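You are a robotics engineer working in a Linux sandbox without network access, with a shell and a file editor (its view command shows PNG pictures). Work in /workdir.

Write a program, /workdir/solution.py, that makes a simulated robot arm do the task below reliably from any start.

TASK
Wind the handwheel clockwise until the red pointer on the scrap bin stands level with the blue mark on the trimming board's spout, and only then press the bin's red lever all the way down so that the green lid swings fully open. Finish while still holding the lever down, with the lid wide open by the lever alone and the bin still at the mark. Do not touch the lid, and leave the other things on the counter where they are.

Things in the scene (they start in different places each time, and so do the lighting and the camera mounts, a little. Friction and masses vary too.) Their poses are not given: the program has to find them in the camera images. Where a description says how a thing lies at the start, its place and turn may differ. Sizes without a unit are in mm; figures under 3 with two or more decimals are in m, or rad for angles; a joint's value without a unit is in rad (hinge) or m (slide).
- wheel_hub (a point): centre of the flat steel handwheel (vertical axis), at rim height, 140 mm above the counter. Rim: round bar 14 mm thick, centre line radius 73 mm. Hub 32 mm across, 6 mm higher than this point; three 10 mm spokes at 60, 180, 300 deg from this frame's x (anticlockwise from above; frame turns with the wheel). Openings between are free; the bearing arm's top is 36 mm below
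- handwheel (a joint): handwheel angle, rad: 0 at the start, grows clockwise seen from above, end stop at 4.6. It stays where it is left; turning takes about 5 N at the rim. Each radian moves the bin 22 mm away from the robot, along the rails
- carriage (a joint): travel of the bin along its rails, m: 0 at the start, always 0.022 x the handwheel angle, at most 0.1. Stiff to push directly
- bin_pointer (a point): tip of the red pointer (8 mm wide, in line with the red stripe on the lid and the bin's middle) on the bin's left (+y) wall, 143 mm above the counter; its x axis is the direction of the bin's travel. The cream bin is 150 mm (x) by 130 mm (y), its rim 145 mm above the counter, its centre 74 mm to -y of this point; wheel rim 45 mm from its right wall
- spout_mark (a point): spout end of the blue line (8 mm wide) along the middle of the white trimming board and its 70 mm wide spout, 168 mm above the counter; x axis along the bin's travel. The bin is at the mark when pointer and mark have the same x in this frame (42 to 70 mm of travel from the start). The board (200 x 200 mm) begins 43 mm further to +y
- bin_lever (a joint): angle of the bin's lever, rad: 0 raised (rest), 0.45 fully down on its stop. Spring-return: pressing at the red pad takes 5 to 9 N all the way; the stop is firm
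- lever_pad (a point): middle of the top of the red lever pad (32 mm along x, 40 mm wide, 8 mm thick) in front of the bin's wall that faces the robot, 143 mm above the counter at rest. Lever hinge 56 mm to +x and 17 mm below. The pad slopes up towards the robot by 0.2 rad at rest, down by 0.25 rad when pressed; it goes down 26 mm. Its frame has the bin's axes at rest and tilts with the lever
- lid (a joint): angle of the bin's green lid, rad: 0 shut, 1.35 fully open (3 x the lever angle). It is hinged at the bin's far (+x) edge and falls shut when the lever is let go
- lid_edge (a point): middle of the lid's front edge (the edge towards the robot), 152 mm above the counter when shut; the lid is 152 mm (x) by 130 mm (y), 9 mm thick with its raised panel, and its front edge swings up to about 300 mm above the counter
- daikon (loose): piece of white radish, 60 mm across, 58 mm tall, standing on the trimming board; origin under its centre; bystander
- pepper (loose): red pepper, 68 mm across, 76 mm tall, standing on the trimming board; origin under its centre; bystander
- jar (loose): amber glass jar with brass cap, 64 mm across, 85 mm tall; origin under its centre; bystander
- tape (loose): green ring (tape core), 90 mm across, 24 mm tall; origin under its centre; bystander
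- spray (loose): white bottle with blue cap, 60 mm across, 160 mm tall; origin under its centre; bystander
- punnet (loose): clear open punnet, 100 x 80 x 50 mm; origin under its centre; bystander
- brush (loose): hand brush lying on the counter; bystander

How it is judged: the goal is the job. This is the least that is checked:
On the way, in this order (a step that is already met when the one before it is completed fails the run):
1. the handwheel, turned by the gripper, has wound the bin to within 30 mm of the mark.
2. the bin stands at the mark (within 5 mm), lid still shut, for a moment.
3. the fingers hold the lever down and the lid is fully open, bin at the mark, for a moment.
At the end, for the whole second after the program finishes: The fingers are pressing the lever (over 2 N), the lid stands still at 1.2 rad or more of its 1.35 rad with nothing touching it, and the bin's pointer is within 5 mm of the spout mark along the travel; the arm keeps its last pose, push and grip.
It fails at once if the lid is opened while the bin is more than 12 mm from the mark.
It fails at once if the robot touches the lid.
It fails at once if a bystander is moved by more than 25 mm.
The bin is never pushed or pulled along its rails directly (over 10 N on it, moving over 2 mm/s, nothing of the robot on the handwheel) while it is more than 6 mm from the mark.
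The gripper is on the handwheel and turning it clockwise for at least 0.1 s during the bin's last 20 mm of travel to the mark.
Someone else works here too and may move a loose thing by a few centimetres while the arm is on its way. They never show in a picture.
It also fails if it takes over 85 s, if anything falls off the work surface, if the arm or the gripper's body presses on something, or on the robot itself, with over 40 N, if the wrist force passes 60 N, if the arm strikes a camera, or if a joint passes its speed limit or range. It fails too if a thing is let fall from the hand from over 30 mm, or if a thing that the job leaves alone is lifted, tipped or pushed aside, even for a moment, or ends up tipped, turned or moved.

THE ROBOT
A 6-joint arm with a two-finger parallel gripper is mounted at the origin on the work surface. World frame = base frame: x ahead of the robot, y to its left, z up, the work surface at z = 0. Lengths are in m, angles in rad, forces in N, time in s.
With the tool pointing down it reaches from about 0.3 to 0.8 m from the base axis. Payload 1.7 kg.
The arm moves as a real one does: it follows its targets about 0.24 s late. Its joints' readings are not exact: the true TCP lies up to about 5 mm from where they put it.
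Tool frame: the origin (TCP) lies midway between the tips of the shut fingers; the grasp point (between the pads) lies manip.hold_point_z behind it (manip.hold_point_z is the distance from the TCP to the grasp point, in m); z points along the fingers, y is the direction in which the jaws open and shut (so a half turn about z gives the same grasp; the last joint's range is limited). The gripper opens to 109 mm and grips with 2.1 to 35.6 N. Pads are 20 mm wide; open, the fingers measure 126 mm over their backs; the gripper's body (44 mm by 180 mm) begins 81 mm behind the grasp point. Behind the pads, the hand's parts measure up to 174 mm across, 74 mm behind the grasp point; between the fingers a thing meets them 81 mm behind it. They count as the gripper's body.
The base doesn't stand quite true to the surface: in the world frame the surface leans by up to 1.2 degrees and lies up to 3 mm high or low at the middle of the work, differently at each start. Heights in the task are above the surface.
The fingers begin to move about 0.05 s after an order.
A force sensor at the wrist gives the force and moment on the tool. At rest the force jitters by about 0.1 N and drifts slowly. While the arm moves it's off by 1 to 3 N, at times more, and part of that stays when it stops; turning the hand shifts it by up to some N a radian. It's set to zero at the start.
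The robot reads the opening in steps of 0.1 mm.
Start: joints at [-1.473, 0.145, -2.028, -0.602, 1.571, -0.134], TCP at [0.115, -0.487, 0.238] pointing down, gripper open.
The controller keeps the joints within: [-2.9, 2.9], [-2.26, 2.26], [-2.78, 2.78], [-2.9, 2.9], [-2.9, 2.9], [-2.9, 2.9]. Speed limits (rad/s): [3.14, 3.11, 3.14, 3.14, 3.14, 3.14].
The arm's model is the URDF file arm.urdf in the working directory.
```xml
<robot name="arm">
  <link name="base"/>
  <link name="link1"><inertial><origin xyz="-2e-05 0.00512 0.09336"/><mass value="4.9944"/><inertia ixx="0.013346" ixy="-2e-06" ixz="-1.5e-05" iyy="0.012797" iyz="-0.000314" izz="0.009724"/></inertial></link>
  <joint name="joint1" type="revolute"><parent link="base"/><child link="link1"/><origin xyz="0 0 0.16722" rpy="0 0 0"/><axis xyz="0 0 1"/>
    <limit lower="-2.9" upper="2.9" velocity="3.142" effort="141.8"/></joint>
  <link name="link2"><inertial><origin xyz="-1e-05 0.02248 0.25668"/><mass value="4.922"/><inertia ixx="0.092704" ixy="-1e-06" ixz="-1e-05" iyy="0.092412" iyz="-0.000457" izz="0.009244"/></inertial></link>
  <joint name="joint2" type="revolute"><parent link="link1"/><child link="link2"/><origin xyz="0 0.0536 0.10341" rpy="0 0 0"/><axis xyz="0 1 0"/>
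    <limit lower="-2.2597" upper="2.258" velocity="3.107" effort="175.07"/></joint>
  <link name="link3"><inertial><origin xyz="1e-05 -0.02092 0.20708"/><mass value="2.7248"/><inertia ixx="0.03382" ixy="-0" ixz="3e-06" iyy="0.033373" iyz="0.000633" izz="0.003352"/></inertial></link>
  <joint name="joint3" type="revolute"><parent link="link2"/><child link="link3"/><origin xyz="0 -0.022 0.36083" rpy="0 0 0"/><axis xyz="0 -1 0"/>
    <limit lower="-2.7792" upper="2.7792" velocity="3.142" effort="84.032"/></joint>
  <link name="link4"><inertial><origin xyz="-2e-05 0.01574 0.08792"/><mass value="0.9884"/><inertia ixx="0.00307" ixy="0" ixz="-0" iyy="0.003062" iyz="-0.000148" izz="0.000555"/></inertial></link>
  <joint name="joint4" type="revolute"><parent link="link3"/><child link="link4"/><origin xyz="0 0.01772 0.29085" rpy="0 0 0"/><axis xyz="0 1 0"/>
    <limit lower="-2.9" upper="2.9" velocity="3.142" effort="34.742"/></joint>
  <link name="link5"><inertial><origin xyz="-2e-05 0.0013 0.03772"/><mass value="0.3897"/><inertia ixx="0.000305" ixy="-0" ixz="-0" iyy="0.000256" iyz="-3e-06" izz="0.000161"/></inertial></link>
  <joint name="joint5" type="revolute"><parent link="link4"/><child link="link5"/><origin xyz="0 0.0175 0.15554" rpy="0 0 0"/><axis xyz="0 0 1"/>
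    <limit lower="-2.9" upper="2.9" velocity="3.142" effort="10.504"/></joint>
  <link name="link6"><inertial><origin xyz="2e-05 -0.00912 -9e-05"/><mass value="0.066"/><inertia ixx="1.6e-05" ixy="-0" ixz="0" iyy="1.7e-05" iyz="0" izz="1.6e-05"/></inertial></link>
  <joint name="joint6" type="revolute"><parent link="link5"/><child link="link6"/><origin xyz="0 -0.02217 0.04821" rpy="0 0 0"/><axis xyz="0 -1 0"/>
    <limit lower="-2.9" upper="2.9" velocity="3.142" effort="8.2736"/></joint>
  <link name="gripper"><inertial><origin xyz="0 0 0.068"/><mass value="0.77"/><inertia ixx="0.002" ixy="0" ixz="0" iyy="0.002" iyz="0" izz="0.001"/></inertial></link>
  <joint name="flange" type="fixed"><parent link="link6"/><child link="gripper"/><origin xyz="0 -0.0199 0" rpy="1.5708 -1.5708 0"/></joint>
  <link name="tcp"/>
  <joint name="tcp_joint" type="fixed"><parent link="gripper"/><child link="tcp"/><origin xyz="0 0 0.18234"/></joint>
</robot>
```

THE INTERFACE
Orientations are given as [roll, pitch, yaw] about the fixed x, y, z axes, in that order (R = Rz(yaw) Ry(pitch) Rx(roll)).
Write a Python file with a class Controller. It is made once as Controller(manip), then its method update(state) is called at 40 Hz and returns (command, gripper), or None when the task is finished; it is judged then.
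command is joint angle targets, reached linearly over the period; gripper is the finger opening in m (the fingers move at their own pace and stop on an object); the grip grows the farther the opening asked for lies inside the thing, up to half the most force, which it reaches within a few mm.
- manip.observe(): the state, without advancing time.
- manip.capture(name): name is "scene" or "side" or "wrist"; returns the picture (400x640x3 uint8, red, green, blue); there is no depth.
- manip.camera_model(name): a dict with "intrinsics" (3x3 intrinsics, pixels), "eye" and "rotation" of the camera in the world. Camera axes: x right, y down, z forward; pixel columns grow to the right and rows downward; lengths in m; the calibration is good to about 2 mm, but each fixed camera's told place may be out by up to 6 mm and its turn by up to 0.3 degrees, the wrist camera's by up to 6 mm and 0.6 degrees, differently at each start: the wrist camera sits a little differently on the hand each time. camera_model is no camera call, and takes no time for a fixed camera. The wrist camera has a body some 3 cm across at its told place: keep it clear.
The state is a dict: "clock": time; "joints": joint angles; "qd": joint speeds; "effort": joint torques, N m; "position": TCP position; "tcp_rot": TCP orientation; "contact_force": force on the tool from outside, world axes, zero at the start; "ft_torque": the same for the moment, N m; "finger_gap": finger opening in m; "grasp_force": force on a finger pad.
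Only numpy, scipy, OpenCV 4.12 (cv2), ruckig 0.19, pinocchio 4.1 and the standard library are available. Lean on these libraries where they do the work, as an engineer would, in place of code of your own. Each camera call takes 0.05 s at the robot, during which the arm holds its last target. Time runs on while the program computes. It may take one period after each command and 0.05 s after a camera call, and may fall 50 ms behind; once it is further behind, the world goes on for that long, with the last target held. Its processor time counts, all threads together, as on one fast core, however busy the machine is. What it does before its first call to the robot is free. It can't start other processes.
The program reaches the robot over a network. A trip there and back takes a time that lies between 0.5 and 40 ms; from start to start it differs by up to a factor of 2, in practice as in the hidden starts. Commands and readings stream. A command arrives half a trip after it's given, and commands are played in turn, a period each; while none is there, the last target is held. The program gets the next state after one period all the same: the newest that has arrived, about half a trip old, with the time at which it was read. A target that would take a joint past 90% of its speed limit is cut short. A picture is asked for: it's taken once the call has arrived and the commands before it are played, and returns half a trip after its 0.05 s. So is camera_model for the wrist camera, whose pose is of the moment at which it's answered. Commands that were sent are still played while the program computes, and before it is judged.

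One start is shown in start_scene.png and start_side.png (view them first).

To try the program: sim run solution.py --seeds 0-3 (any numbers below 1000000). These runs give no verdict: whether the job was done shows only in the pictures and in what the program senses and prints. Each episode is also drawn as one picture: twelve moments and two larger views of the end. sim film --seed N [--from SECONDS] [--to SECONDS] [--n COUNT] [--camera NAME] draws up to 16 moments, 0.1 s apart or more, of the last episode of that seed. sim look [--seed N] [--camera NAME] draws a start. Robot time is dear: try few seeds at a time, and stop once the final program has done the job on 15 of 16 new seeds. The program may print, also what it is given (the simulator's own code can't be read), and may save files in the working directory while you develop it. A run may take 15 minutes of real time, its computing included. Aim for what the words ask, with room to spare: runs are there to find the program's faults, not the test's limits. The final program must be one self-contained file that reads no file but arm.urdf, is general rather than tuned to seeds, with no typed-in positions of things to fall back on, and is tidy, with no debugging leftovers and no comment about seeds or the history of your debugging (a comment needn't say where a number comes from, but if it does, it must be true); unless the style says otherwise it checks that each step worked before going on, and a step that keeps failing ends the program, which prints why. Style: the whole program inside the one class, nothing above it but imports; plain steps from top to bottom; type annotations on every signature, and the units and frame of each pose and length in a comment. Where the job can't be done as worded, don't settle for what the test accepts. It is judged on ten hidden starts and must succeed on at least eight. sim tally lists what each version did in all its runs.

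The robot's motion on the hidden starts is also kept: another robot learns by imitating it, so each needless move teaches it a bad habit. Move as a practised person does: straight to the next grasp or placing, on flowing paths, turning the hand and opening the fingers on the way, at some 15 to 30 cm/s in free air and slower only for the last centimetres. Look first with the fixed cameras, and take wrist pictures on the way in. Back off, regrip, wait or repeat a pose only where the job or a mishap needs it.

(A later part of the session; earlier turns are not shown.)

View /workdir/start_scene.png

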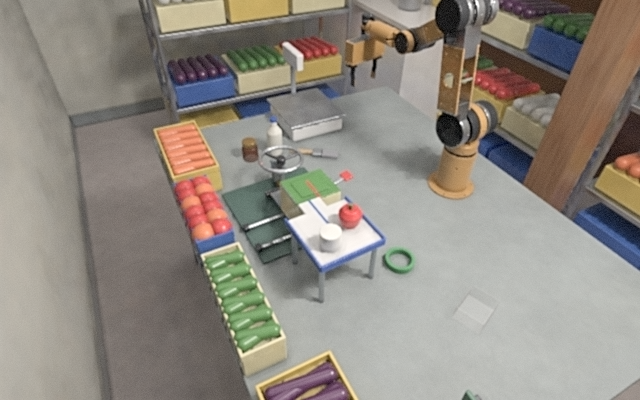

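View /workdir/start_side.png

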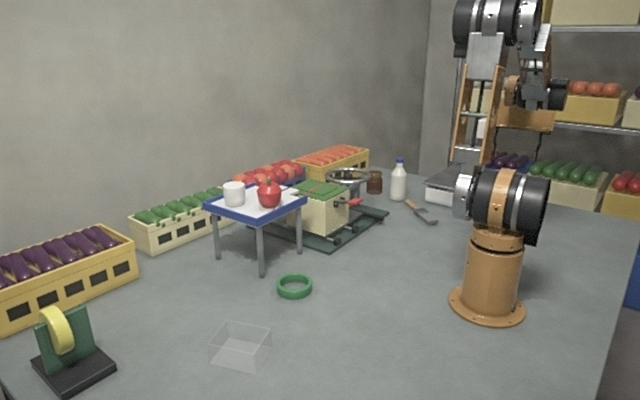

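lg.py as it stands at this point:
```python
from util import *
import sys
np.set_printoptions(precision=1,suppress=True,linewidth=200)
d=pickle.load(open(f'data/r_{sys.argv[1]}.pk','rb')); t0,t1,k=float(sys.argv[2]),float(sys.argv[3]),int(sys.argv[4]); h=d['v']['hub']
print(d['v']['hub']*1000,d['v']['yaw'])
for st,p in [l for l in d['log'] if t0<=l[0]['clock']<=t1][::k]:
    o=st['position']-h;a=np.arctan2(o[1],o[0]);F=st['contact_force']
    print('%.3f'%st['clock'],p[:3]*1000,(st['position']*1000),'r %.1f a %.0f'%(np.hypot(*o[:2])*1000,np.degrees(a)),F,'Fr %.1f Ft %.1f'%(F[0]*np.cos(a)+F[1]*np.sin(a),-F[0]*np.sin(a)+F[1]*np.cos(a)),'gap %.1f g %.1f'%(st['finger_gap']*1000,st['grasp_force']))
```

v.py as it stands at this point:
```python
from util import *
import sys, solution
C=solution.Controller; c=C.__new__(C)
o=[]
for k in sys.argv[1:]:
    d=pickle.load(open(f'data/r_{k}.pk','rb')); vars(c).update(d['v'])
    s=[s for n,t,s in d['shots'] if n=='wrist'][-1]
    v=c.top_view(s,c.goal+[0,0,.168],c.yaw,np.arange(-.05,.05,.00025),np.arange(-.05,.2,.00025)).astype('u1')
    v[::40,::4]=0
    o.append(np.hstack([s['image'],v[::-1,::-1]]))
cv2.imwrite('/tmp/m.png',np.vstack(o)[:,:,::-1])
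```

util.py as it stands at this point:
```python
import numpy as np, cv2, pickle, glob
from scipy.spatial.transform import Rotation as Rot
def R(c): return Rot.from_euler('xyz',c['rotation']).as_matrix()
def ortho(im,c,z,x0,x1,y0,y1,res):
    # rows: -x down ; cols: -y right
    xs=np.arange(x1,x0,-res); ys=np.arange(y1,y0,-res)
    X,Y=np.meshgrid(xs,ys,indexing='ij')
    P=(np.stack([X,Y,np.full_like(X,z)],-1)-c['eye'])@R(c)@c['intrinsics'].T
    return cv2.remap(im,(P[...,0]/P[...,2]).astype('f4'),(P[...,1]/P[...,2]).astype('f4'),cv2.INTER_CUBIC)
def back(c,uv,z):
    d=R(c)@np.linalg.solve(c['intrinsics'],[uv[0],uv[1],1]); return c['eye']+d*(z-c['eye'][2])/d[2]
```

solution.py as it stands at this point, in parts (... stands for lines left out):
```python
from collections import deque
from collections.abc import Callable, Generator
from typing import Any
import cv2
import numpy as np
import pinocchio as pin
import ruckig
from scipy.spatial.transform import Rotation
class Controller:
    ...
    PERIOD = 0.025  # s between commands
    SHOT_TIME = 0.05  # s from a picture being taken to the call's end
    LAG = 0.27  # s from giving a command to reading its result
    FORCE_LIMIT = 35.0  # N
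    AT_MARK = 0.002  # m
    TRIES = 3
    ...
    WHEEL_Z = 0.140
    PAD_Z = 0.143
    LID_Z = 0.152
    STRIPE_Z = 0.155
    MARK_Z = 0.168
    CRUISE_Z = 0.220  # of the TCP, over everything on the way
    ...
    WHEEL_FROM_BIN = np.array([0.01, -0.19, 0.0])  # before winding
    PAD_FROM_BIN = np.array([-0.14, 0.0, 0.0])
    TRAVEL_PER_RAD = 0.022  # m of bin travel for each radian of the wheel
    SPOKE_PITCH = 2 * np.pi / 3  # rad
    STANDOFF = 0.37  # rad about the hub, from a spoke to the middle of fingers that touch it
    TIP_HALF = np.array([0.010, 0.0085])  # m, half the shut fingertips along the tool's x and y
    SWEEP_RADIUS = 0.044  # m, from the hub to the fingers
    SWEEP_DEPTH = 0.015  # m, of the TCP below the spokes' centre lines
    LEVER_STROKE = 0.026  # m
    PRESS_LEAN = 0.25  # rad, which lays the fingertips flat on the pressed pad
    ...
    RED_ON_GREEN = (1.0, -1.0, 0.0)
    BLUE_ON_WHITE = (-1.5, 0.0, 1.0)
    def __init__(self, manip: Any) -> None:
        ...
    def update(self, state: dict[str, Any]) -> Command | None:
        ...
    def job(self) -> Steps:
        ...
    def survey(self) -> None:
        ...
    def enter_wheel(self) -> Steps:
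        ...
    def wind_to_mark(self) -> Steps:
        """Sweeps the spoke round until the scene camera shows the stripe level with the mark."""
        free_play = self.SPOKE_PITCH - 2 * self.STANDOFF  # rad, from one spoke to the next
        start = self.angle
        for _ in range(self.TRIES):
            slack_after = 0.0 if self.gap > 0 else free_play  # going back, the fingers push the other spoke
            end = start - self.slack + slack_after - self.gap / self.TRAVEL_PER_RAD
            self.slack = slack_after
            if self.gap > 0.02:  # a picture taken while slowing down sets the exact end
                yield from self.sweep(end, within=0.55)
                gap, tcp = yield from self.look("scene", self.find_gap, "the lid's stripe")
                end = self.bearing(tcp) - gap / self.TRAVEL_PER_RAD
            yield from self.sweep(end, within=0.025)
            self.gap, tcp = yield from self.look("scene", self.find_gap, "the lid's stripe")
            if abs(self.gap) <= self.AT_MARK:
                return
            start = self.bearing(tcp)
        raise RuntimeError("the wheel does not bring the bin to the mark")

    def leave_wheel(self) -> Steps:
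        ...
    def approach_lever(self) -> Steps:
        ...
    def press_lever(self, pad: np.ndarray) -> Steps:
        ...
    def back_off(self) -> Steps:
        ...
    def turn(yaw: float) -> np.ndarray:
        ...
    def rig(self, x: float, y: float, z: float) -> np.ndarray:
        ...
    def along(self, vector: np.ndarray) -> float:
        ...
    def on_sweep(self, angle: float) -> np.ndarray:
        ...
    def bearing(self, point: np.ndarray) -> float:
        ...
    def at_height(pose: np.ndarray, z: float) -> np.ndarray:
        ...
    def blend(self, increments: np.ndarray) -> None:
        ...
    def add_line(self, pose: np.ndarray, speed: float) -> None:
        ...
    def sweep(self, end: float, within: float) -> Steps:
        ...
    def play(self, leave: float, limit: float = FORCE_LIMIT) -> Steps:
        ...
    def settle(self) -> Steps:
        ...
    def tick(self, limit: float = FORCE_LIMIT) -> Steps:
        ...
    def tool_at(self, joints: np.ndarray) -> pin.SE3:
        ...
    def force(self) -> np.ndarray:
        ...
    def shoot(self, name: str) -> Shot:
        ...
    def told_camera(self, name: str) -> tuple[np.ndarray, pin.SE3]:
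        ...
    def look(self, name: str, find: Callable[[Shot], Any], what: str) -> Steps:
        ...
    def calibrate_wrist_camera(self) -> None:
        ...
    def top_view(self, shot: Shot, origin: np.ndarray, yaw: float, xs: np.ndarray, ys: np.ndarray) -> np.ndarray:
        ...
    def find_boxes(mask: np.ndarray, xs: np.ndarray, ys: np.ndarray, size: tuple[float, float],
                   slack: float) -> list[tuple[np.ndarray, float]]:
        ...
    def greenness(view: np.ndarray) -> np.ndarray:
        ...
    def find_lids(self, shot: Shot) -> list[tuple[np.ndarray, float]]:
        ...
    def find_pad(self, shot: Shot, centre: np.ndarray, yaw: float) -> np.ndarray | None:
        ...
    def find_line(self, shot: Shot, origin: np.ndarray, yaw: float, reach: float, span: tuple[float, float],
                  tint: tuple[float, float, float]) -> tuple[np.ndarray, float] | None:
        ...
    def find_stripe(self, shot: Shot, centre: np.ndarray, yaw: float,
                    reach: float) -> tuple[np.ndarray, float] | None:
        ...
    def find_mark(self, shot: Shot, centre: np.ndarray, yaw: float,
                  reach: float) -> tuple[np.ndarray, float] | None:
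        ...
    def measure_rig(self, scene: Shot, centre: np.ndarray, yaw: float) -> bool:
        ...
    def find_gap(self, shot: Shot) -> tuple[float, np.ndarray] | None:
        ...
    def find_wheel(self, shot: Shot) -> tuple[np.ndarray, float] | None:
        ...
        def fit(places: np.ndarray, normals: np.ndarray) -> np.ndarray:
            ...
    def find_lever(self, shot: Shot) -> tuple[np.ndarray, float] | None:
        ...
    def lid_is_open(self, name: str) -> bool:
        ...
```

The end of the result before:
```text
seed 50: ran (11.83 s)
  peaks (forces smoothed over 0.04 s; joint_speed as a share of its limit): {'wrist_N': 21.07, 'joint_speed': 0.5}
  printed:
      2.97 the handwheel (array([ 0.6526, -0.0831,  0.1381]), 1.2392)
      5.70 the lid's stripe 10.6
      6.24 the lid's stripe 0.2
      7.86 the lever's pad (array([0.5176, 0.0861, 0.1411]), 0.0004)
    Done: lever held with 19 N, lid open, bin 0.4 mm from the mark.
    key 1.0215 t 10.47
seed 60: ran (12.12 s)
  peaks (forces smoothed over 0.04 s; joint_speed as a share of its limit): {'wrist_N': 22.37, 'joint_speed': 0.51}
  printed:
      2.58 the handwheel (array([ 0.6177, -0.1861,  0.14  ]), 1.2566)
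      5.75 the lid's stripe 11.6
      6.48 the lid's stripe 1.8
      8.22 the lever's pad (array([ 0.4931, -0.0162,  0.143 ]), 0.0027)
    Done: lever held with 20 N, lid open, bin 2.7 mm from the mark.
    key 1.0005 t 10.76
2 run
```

```bash
cd /workdir; python3 lg.py 1.0005 5.2 7.4 3; python3 v.py 1.0005; cat > t8.py <<'E'
from util import *
import solution
C=solution.Controller; c=C.__new__(C)
d=pickle.load(open('data/r_1.0005.pk','rb')); vars(c).update(d['v']);o=[]
for n,t,s in d['shots']:
    if n=='scene':
        st=c.find_stripe(s,c.goal+c.rig(-.025,0,0),c.yaw,.06); m=c.find_mark(s,c.goal,c.yaw,.025); x=s['tcp']-c.hub
        print(t,st,m,c.along(m[0]-st[0]),np.arctan2(x[1],x[0]))
        o.append(cv2.resize(c.top_view(s,c.goal+[0,0,.155],c.yaw,np.arange(-.1,.05,.001),np.arange(-.06,.2,.001)),(546,315))[::-1,::-1])
m=cv2.imread('/tmp/m.png'); cv2.imwrite('/tmp/m.png',np.vstack([m[:,:1638],np.hstack(o[:3]).astype('u1')[:,:,::-1]]))
E
python3 t8.py
```

View /tmp/m.png

```text
[ 617.7 -186.1  140. ] 0.19108708531783428
5.200 [ 612.9 -142.4  125. ] [ 594.3 -151.8  124. ] r 41.5 a 124 [-8.1 -6.4  1.9] Fr -0.8 Ft 10.3 gap 0.4 g 4.6
5.275 [ 617.9 -142.1  125. ] [ 598.6 -149.5  123.9] r 41.3 a 117 [-8.7 -4.7  3.2] Fr -0.2 Ft 9.9 gap 0.4 g 4.5
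5.350 [ 622.8 -142.4  125. ] [ 603.1 -147.6  123.7] r 41.2 a 111 [-10.4  -4.5   4.3] Fr -0.5 Ft 11.4 gap 0.4 g 4.5
5.425 [ 627.7 -143.3  125. ] [ 607.8 -146.2  123.6] r 41.1 a 104 [-9.6 -3.2  3.4] Fr -0.8 Ft 10.1 gap 0.4 g 4.4
5.500 [ 632.4 -144.6  125. ] [ 612.5 -145.3  123.4] r 41.1 a 97 [-10.3  -2.1   3.6] Fr -0.8 Ft 10.5 gap 0.4 g 4.4
5.575 [ 637.  -146.6  125. ] [ 617.3 -144.8  123.2] r 41.3 a 90 [-10.6  -0.9   3.2] Fr -0.9 Ft 10.6 gap 0.4 g 4.3
5.650 [ 641.3 -149.   125. ] [ 622.1 -144.9  123. ] r 41.4 a 84 [-10.7  -0.2   2.5] Fr -1.3 Ft 10.6 gap 0.4 g 4.2
5.725 [ 644.9 -151.6  125. ] [ 627.  -145.2  122.8] r 41.9 a 77 [-13.    2.1   2.1] Fr -0.8 Ft 13.1 gap 0.4 g 5.2
5.858 [ 647.1 -153.4  125. ] [ 634.9 -147.6  122.5] r 42.2 a 66 [-8.6  1.2  1.9] Fr -2.4 Ft 8.3 gap 0.4 g 3.7
5.933 [ 648.7 -154.9  125. ] [ 638.4 -148.7  122.3] r 42.8 a 61 [-8.4  1.7  1.2] Fr -2.5 Ft 8.1 gap 0.4 g 3.5
6.008 [ 650.1 -156.3  125. ] [ 641.1 -149.5  122.2] r 43.4 a 57 [-8.4  2.5  1.2] Fr -2.4 Ft 8.4 gap 0.4 g 3.5
6.083 [ 650.8 -157.2  125. ] [ 643.3 -150.2  122.1] r 44.1 a 54 [-8.9  2.6  1.3] Fr -3.0 Ft 8.8 gap 0.4 g 3.4
6.158 [ 651.2 -157.6  125. ] [ 645.3 -150.9  122. ] r 44.8 a 52 [-8.4  2.6  1. ] Fr -3.1 Ft 8.2 gap 0.4 g 3.3
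6.233 [ 651.5 -158.   125. ] [ 647.  -151.4  122. ] r 45.4 a 50 [-7.8  2.8  0.6] Fr -2.9 Ft 7.8 gap 0.4 g 3.2
6.308 [ 651.8 -158.4  125. ] [ 648.1 -152.1  121.9] r 45.6 a 48 [-7.9  2.9  0.9] Fr -3.1 Ft 7.8 gap 0.4 g 3.2
6.383 [ 652.  -158.6  125. ] [ 648.8 -152.8  121.9] r 45.6 a 47 [-7.9  3.1  0.6] Fr -3.2 Ft 7.9 gap 0.4 g 3.2
6.458 [ 652.1 -158.7  125. ] [ 649.4 -153.3  122. ] r 45.6 a 46 [-8.2  3.3  0.1] Fr -3.3 Ft 8.2 gap 0.4 g 3.2
6.600 [ 652.  -158.6  125.3] [ 650.1 -154.   122. ] r 45.6 a 45 [-7.5  3.5  0.3] Fr -2.9 Ft 7.8 gap 0.4 g 3.1
6.675 [ 651.6 -158.2  127.2] [ 650.3 -154.2  122. ] r 45.6 a 44 [-7.1  3.2  0.2] Fr -2.9 Ft 7.3 gap 0.4 g 3.1
6.750 [ 650.7 -157.3  132.3] [ 650.3 -154.2  122. ] r 45.6 a 44 [-7.2  3.4  0.2] Fr -2.8 Ft 7.4 gap 0.4 g 3.1
6.825 [ 649.7 -156.3  140.8] [ 650.2 -154.2  121.9] r 45.6 a 44 [-5.9  3.1  1.1] Fr -2.1 Ft 6.3 gap 0.4 g 2.6
6.900 [ 648.8 -155.3  152.5] [ 649.8 -154.1  122.1] r 45.4 a 45 [-1.6  1.3 -0.1] Fr -0.2 Ft 2.0 gap 0.4 g 0.9
6.975 [ 647.8 -154.3  166.6] [ 649.2 -153.9  125.4] r 45.1 a 46 [ 0.2  0.7 -1.6] Fr 0.6 Ft 0.3 gap 0.4 g 0.0
7.050 [ 646.3 -152.9  181.4] [ 649.1 -153.8  133.9] r 45.0 a 46 [ 1.1 -0.  -0.3] Fr 0.7 Ft -0.8 gap 0.4 g 0.0
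7.125 [ 643.2 -150.6  195.1] [ 648.7 -153.7  144.8] r 44.9 a 46 [ 0.4  1.1 -0.6] Fr 1.1 Ft 0.5 gap 0.4 g 0.0
7.200 [ 638.  -147.1  206.2] [ 647.8 -153.4  157.2] r 44.5 a 47 [ 0.1  0.5 -0.3] Fr 0.5 Ft 0.3 gap 0.4 g 0.0
7.275 [ 630.4 -142.   214. ] [ 646.3 -152.9  170.5] r 43.9 a 49 [ 1.1 -0.   0.2] Fr 0.7 Ft -0.9 gap 0.4 g 0.0
7.350 [ 620.1 -135.1  218.4] [ 644.2 -152.   184.2] r 43.2 a 52 [-1.  -0.6 -0.7] Fr -1.1 Ft 0.4 gap 0.4 g 0.0
0.0083 (array([0.56222637, 0.0079014 , 0.155     ]), np.float64(0.17556394221031707)) (array([0.60369672, 0.13611134, 0.168     ]), np.float64(0.19260903440993535)) 0.06506596299320176 -2.603514283158204
5.75 (array([0.61472073, 0.0180563 , 0.155     ]), np.float64(0.18806341516656977)) (array([0.60367149, 0.13610646, 0.168     ]), np.float64(0.18849391543630137)) 0.011572705361849041 1.2993452505004777
6.4833 (array([0.62429916, 0.01990922, 0.155     ]), np.float64(0.1971516725807247)) (array([0.60368685, 0.13610943, 0.168     ]), np.float64(0.18976927084839476)) 0.0018323420362453585 0.7941569790373851
```

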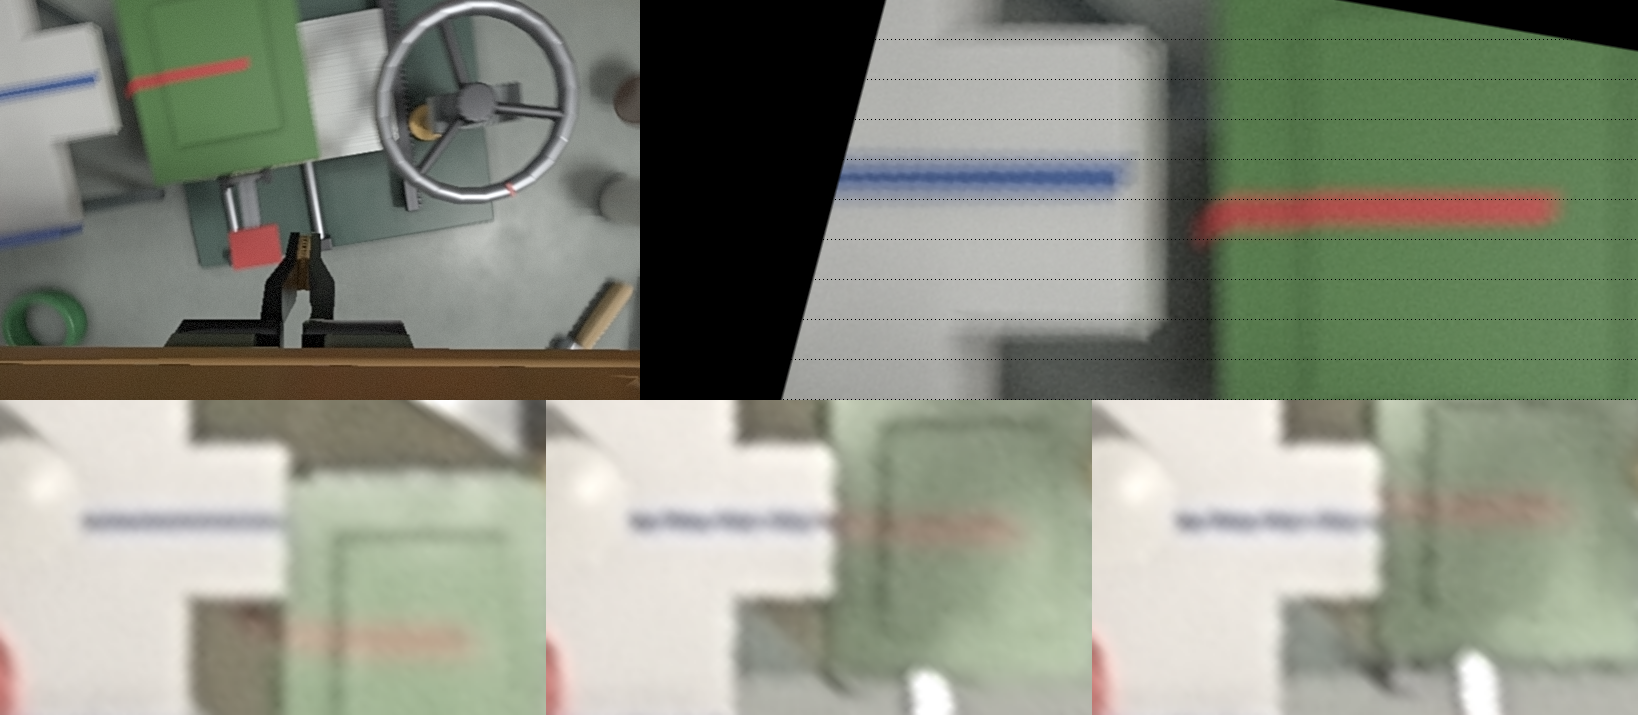

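```bash
cd /workdir; python3 - <<'E'
s=open('solution.py').read()
a="            yield from self.sweep(end, within=0.025)\n"
assert a in s
s=s.replace(a,"            yield from self.sweep(end - np.sign(self.gap) * 0.025, within=0.025)  # so it stops on end, not short\n")
open('solution.py','w').write(s)
E
sim run solution.py --seeds 100-107
```

```text
seed 100: ran (12.56 s)
  peaks (forces smoothed over 0.04 s; joint_speed as a share of its limit): {'wrist_N': 20.42, 'joint_speed': 0.5}
  printed:
    Done: lever held with 19 N, lid open, bin 0.3 mm from the mark.
seed 101: ran (11.72 s)
  peaks (forces smoothed over 0.04 s; joint_speed as a share of its limit): {'wrist_N': 21.46, 'joint_speed': 0.5}
  printed:
    Done: lever held with 20 N, lid open, bin 0.1 mm from the mark.
seed 102: ran (12.02 s)
  peaks (forces smoothed over 0.04 s; joint_speed as a share of its limit): {'wrist_N': 24.14, 'joint_speed': 0.5}
  printed:
    Done: lever held with 22 N, lid open, bin 1.0 mm from the mark.
seed 103: ran (12.39 s)
  peaks (forces smoothed over 0.04 s; joint_speed as a share of its limit): {'wrist_N': 24.02, 'joint_speed': 0.5}
  printed:
    Done: lever held with 21 N, lid open, bin 0.4 mm from the mark.
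seed 104: ran (11.84 s)
  peaks (forces smoothed over 0.04 s; joint_speed as a share of its limit): {'wrist_N': 23.18, 'joint_speed': 0.5}
  printed:
    Done: lever held with 21 N, lid open, bin 0.2 mm from the mark.
seed 105: ran (11.9 s)
  peaks (forces smoothed over 0.04 s; joint_speed as a share of its limit): {'wrist_N': 21.6, 'joint_speed': 0.5}
  printed:
    Done: lever held with 20 N, lid open, bin 0.7 mm from the mark.
seed 106: ran (12.52 s)
  peaks (forces smoothed over 0.04 s; joint_speed as a share of its limit): {'wrist_N': 22.55, 'joint_speed': 0.5}
  printed:
    Done: lever held with 21 N, lid open, bin 0.9 mm from the mark.
seed 107: ran (11.93 s)
  peaks (forces smoothed over 0.04 s; joint_speed as a share of its limit): {'wrist_N': 23.53, 'joint_speed': 0.5}
  printed:
    Done: lever held with 21 N, lid open, bin 0.8 mm from the mark.
seed 100 drawn, picture: /workdir/pics/film_39_100.png
seed 101 drawn, picture: /workdir/pics/film_39_101.png
seed 102 drawn, picture: /workdir/pics/film_39_102.png
seed 103 drawn, picture: /workdir/pics/film_39_103.png
seed 104 drawn, picture: /workdir/pics/film_39_104.png
seed 105 drawn, picture: /workdir/pics/film_39_105.png
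seed 106 drawn, picture: /workdir/pics/film_39_106.png
seed 107 drawn, picture: /workdir/pics/film_39_107.png
8 run
```

```bash
cd /workdir; sim run solution.py --seeds 108-115 | grep -v drawn; python3 -c "
import cv2,numpy as np,glob
o=[]
for s in range(100,116):
    i=cv2.imread(glob.glob(f'pics/film_*_{s}.png')[-1])[675:]; i=np.hstack([i[:,130:470],i[:,640:1100]]); i=cv2.resize(i,(640,366)); cv2.putText(i,str(s),(4,40),0,.7,(0,255,255),2); o.append(i)
o+= [o[0]*0]*2
cv2.imwrite('/tmp/m.png',np.vstack([np.hstack(o[i:i+3]) for i in range(0,9,3)]));cv2.imwrite('/tmp/m2.png',np.vstack([np.hstack(o[i:i+3]) for i in range(9,18,3)]))"; sim film --seed 103 --from 8.4 --to 10.4 --n 12 --camera side
```

View /tmp/m.png

View /tmp/m2.png

```text
seed 108: ran (11.5 s)
  peaks (forces smoothed over 0.04 s; joint_speed as a share of its limit): {'wrist_N': 24.4, 'joint_speed': 0.5}
  printed:
    Done: lever held with 22 N, lid open, bin 1.0 mm from the mark.
seed 109: ran (11.85 s)
  peaks (forces smoothed over 0.04 s; joint_speed as a share of its limit): {'wrist_N': 21.88, 'joint_speed': 0.5}
  printed:
    Done: lever held with 20 N, lid open, bin 1.0 mm from the mark.
seed 110: ran (11.58 s)
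  peaks (forces smoothed over 0.04 s; joint_speed as a share of its limit): {'wrist_N': 21.18, 'joint_speed': 0.5}
  printed:
    Done: lever held with 20 N, lid open, bin 0.4 mm from the mark.
seed 111: ran (12.0 s)
  peaks (forces smoothed over 0.04 s; joint_speed as a share of its limit): {'wrist_N': 23.71, 'joint_speed': 0.5}
  printed:
    Done: lever held with 22 N, lid open, bin 0.1 mm from the mark.
seed 112: ran (11.36 s)
  peaks (forces smoothed over 0.04 s; joint_speed as a share of its limit): {'wrist_N': 23.13, 'joint_speed': 0.51}
  printed:
    Done: lever held with 21 N, lid open, bin 0.3 mm from the mark.
seed 113: ran (11.4 s)
  peaks (forces smoothed over 0.04 s; joint_speed as a share of its limit): {'wrist_N': 24.17, 'joint_speed': 0.5}
  printed:
    Done: lever held with 22 N, lid open, bin 0.9 mm from the mark.
seed 114: ran (11.89 s)
  peaks (forces smoothed over 0.04 s; joint_speed as a share of its limit): {'wrist_N': 21.98, 'joint_speed': 0.5}
  printed:
    Done: lever held with 20 N, lid open, bin 0.9 mm from the mark.
seed 115: ran (11.31 s)
  peaks (forces smoothed over 0.04 s; joint_speed as a share of its limit): {'wrist_N': 23.35, 'joint_speed': 0.5}
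  printed:
    Done: lever held with 21 N, lid open, bin 0.5 mm from the mark.
8 run
picture: /workdir/pics/part_0_103.png
```

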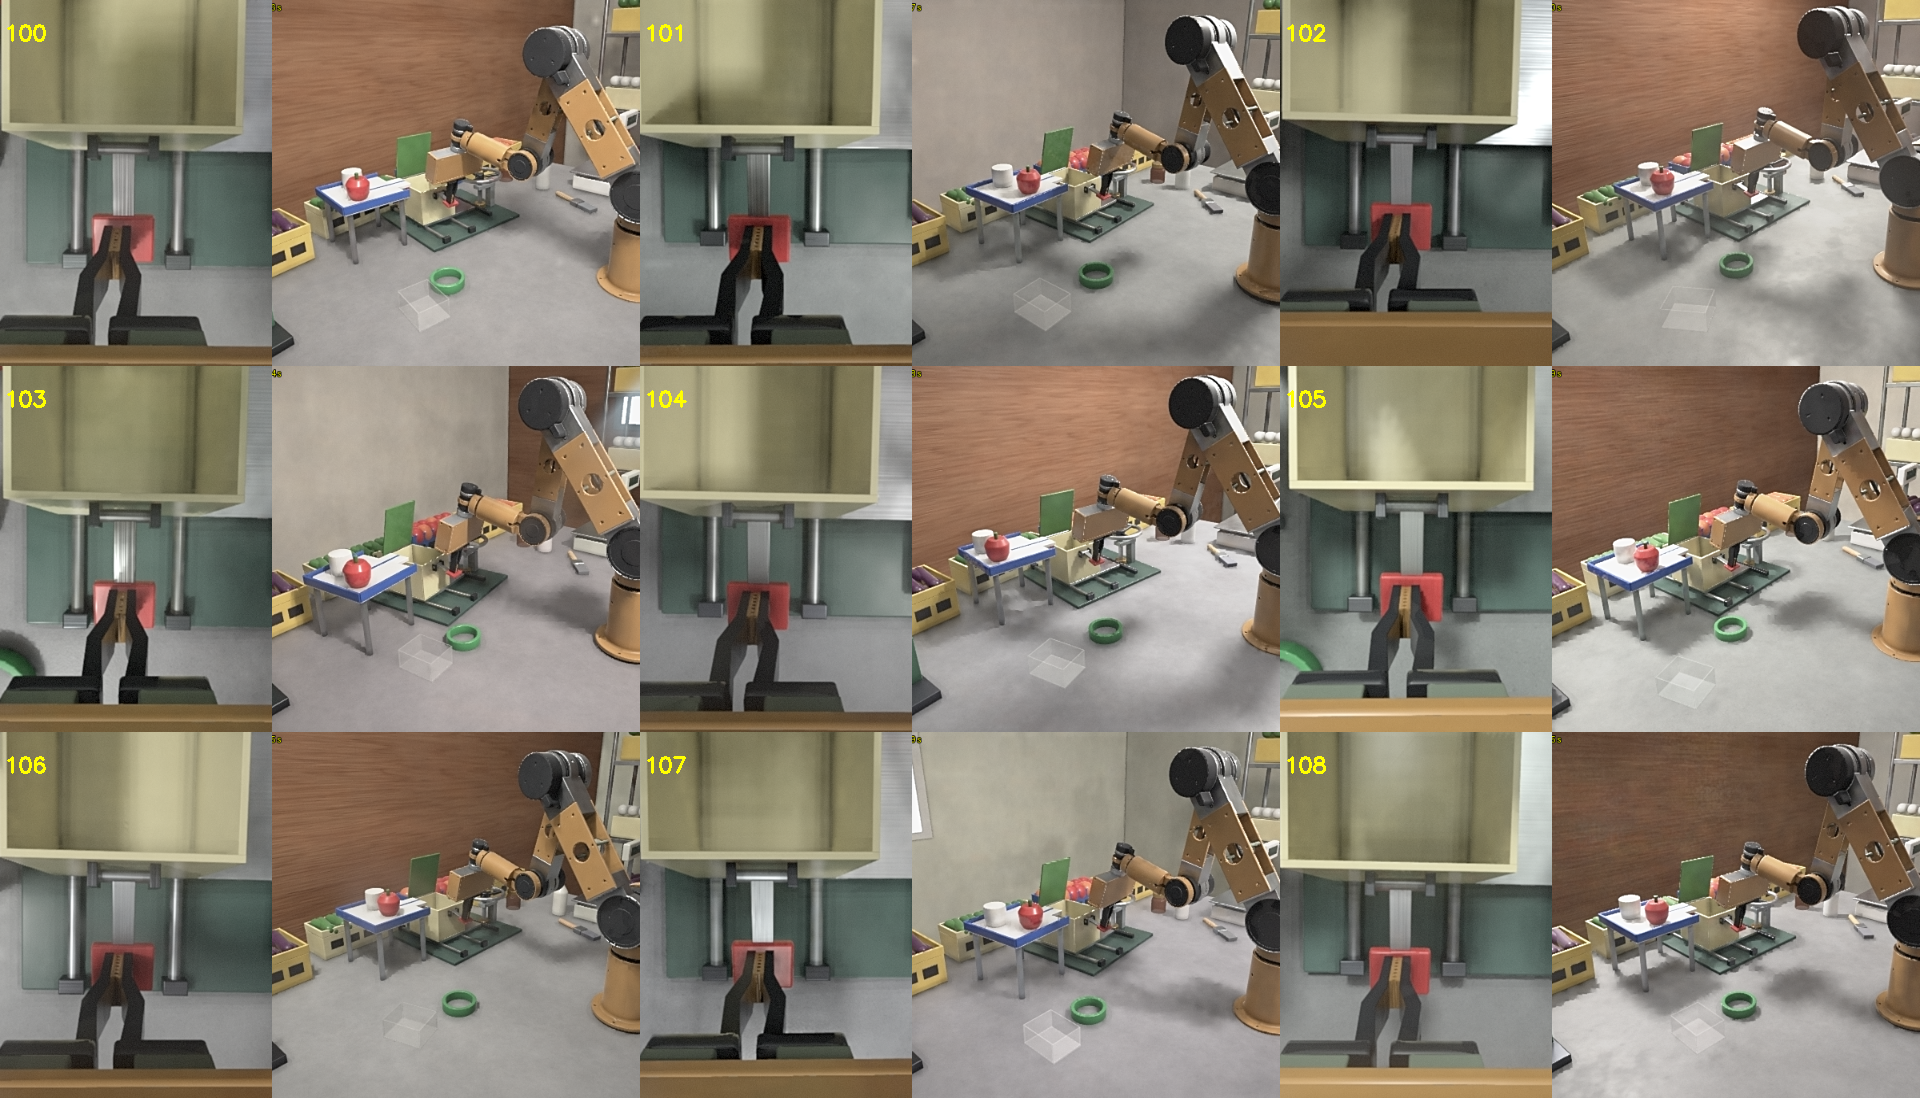

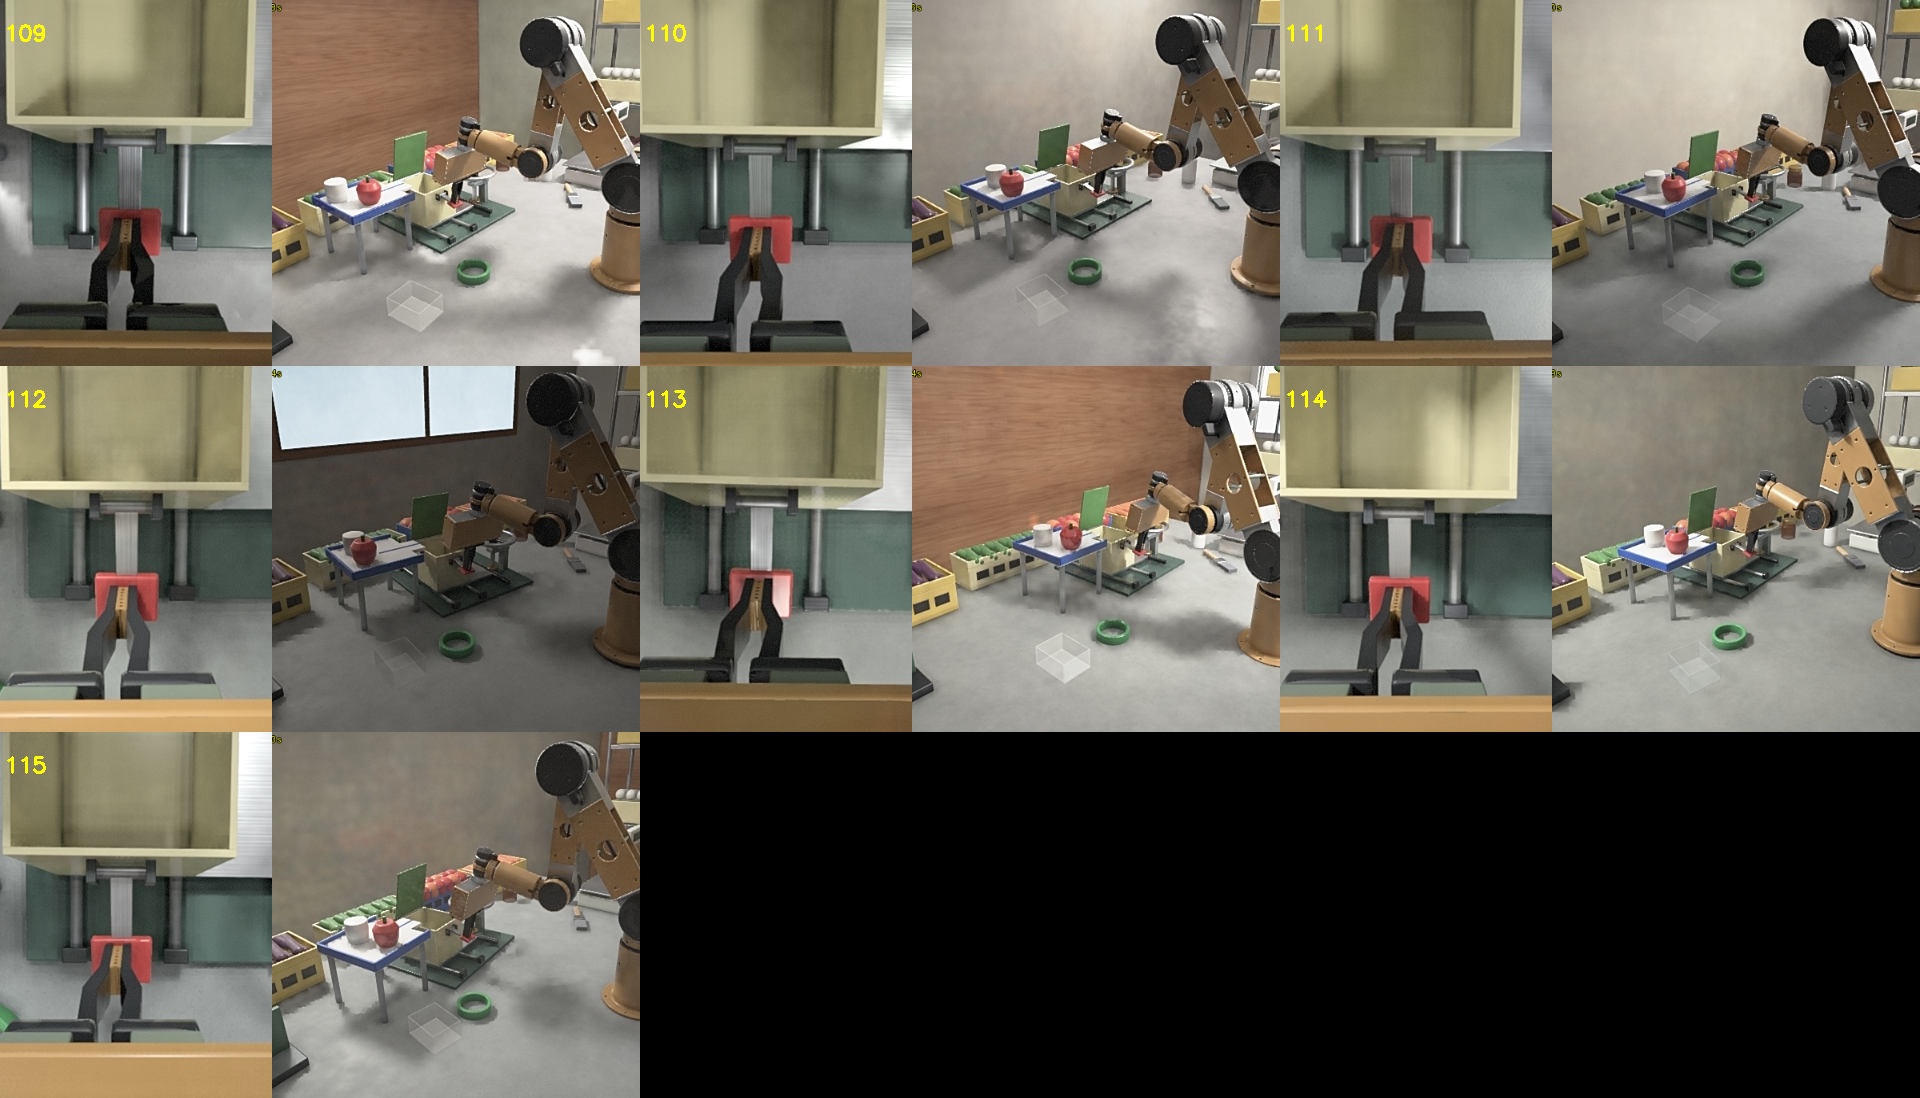

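View /workdir/pics/part_0_103.png

```bash
cd /workdir; sim tally solution.py; grep -n "print(\|seed" solution.py; mkdir -p /tmp/dev && mv probe*.py perc.py t?.py v.py lg.py util.py mkdev.py dev.py fault.py data looks /tmp/dev/; rm -rf __pycache__; ls
```

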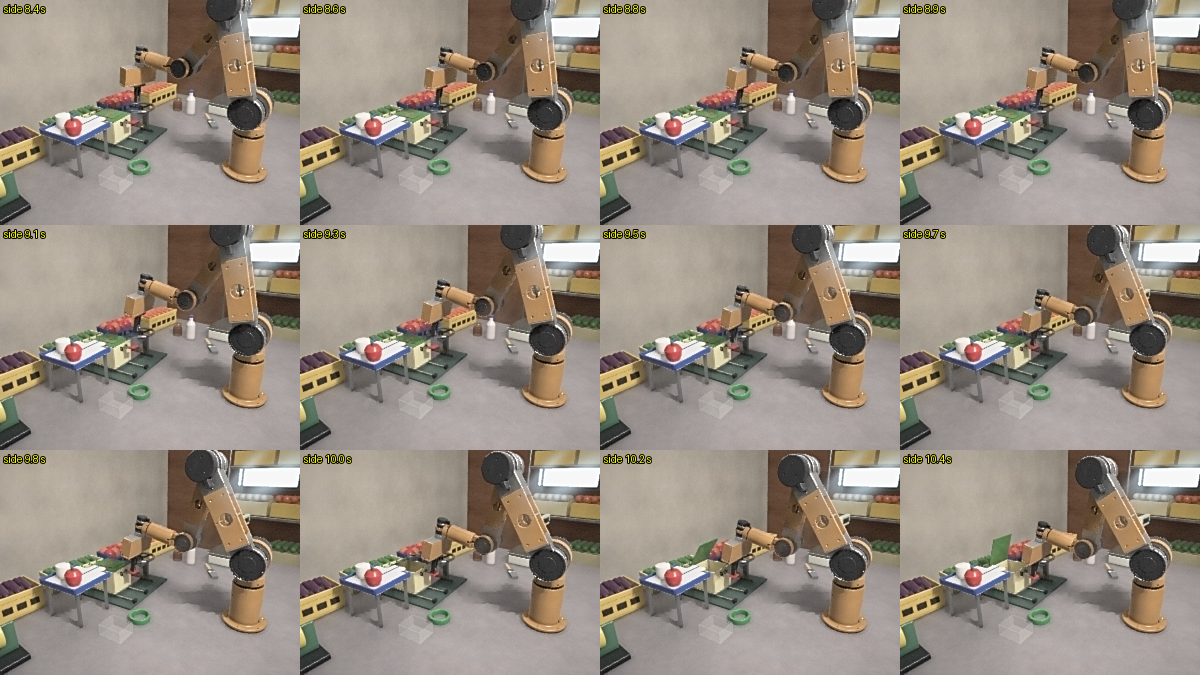

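```text
version 1, probe.py: 1 runs, on seeds 0; peak wrist force 0 N, highest fall 0 mm, largest shift of a thing to be left alone 0 mm
version 2, probe.py: 13 runs, on seeds 0-8,16,50,60,68; peak wrist force 0 N, highest fall 0 mm, largest shift of a thing to be left alone 0 mm
version 3, probe2.py: 3 runs, on seeds 0-1,6; peak wrist force 1 N, highest fall 0 mm, largest shift of a thing to be left alone 0 mm
version 4, dev.py: 1 runs, on seeds 0; peak wrist force 21 N, highest fall 0 mm, largest shift of a thing to be left alone 0 mm
version 5, dev.py: 1 runs, on seeds 0; peak wrist force 27 N, highest fall 0 mm, largest shift of a thing to be left alone 0 mm
version 6, dev.py: 3 runs, on seeds 0-1,6; peak wrist force 23 N, highest fall 0 mm, largest shift of a thing to be left alone 0 mm
version 7, dev.py: 5 runs, on seeds 2-5,7; peak wrist force 24 N, highest fall 0 mm, largest shift of a thing to be left alone 0 mm
version 8, fault.py: 1 runs, on seeds 8; peak wrist force 0 N, highest fall 0 mm, largest shift of a thing to be left alone 0 mm
version 9, fault.py: 1 runs, on seeds 8; peak wrist force 22 N, highest fall 0 mm, largest shift of a thing to be left alone 0 mm
version 10, dev.py: 2 runs, on seeds 50,60; peak wrist force 22 N, highest fall 0 mm, largest shift of a thing to be left alone 0 mm
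version 11, solution.py as it stands: 16 runs, on seeds 100-115; peak wrist force 24 N, highest fall 0 mm, largest shift of a thing to be left alone 0 mm
98:            print(f"Stopped: {why}.")
117:                print(f"Done: lever held with {self.force()[2]:.0f} N, lid open, "
123:                print(f"Trying again: {why}.")
arm.urdf
pics
solution.py
start_scene.png
start_side.png
```

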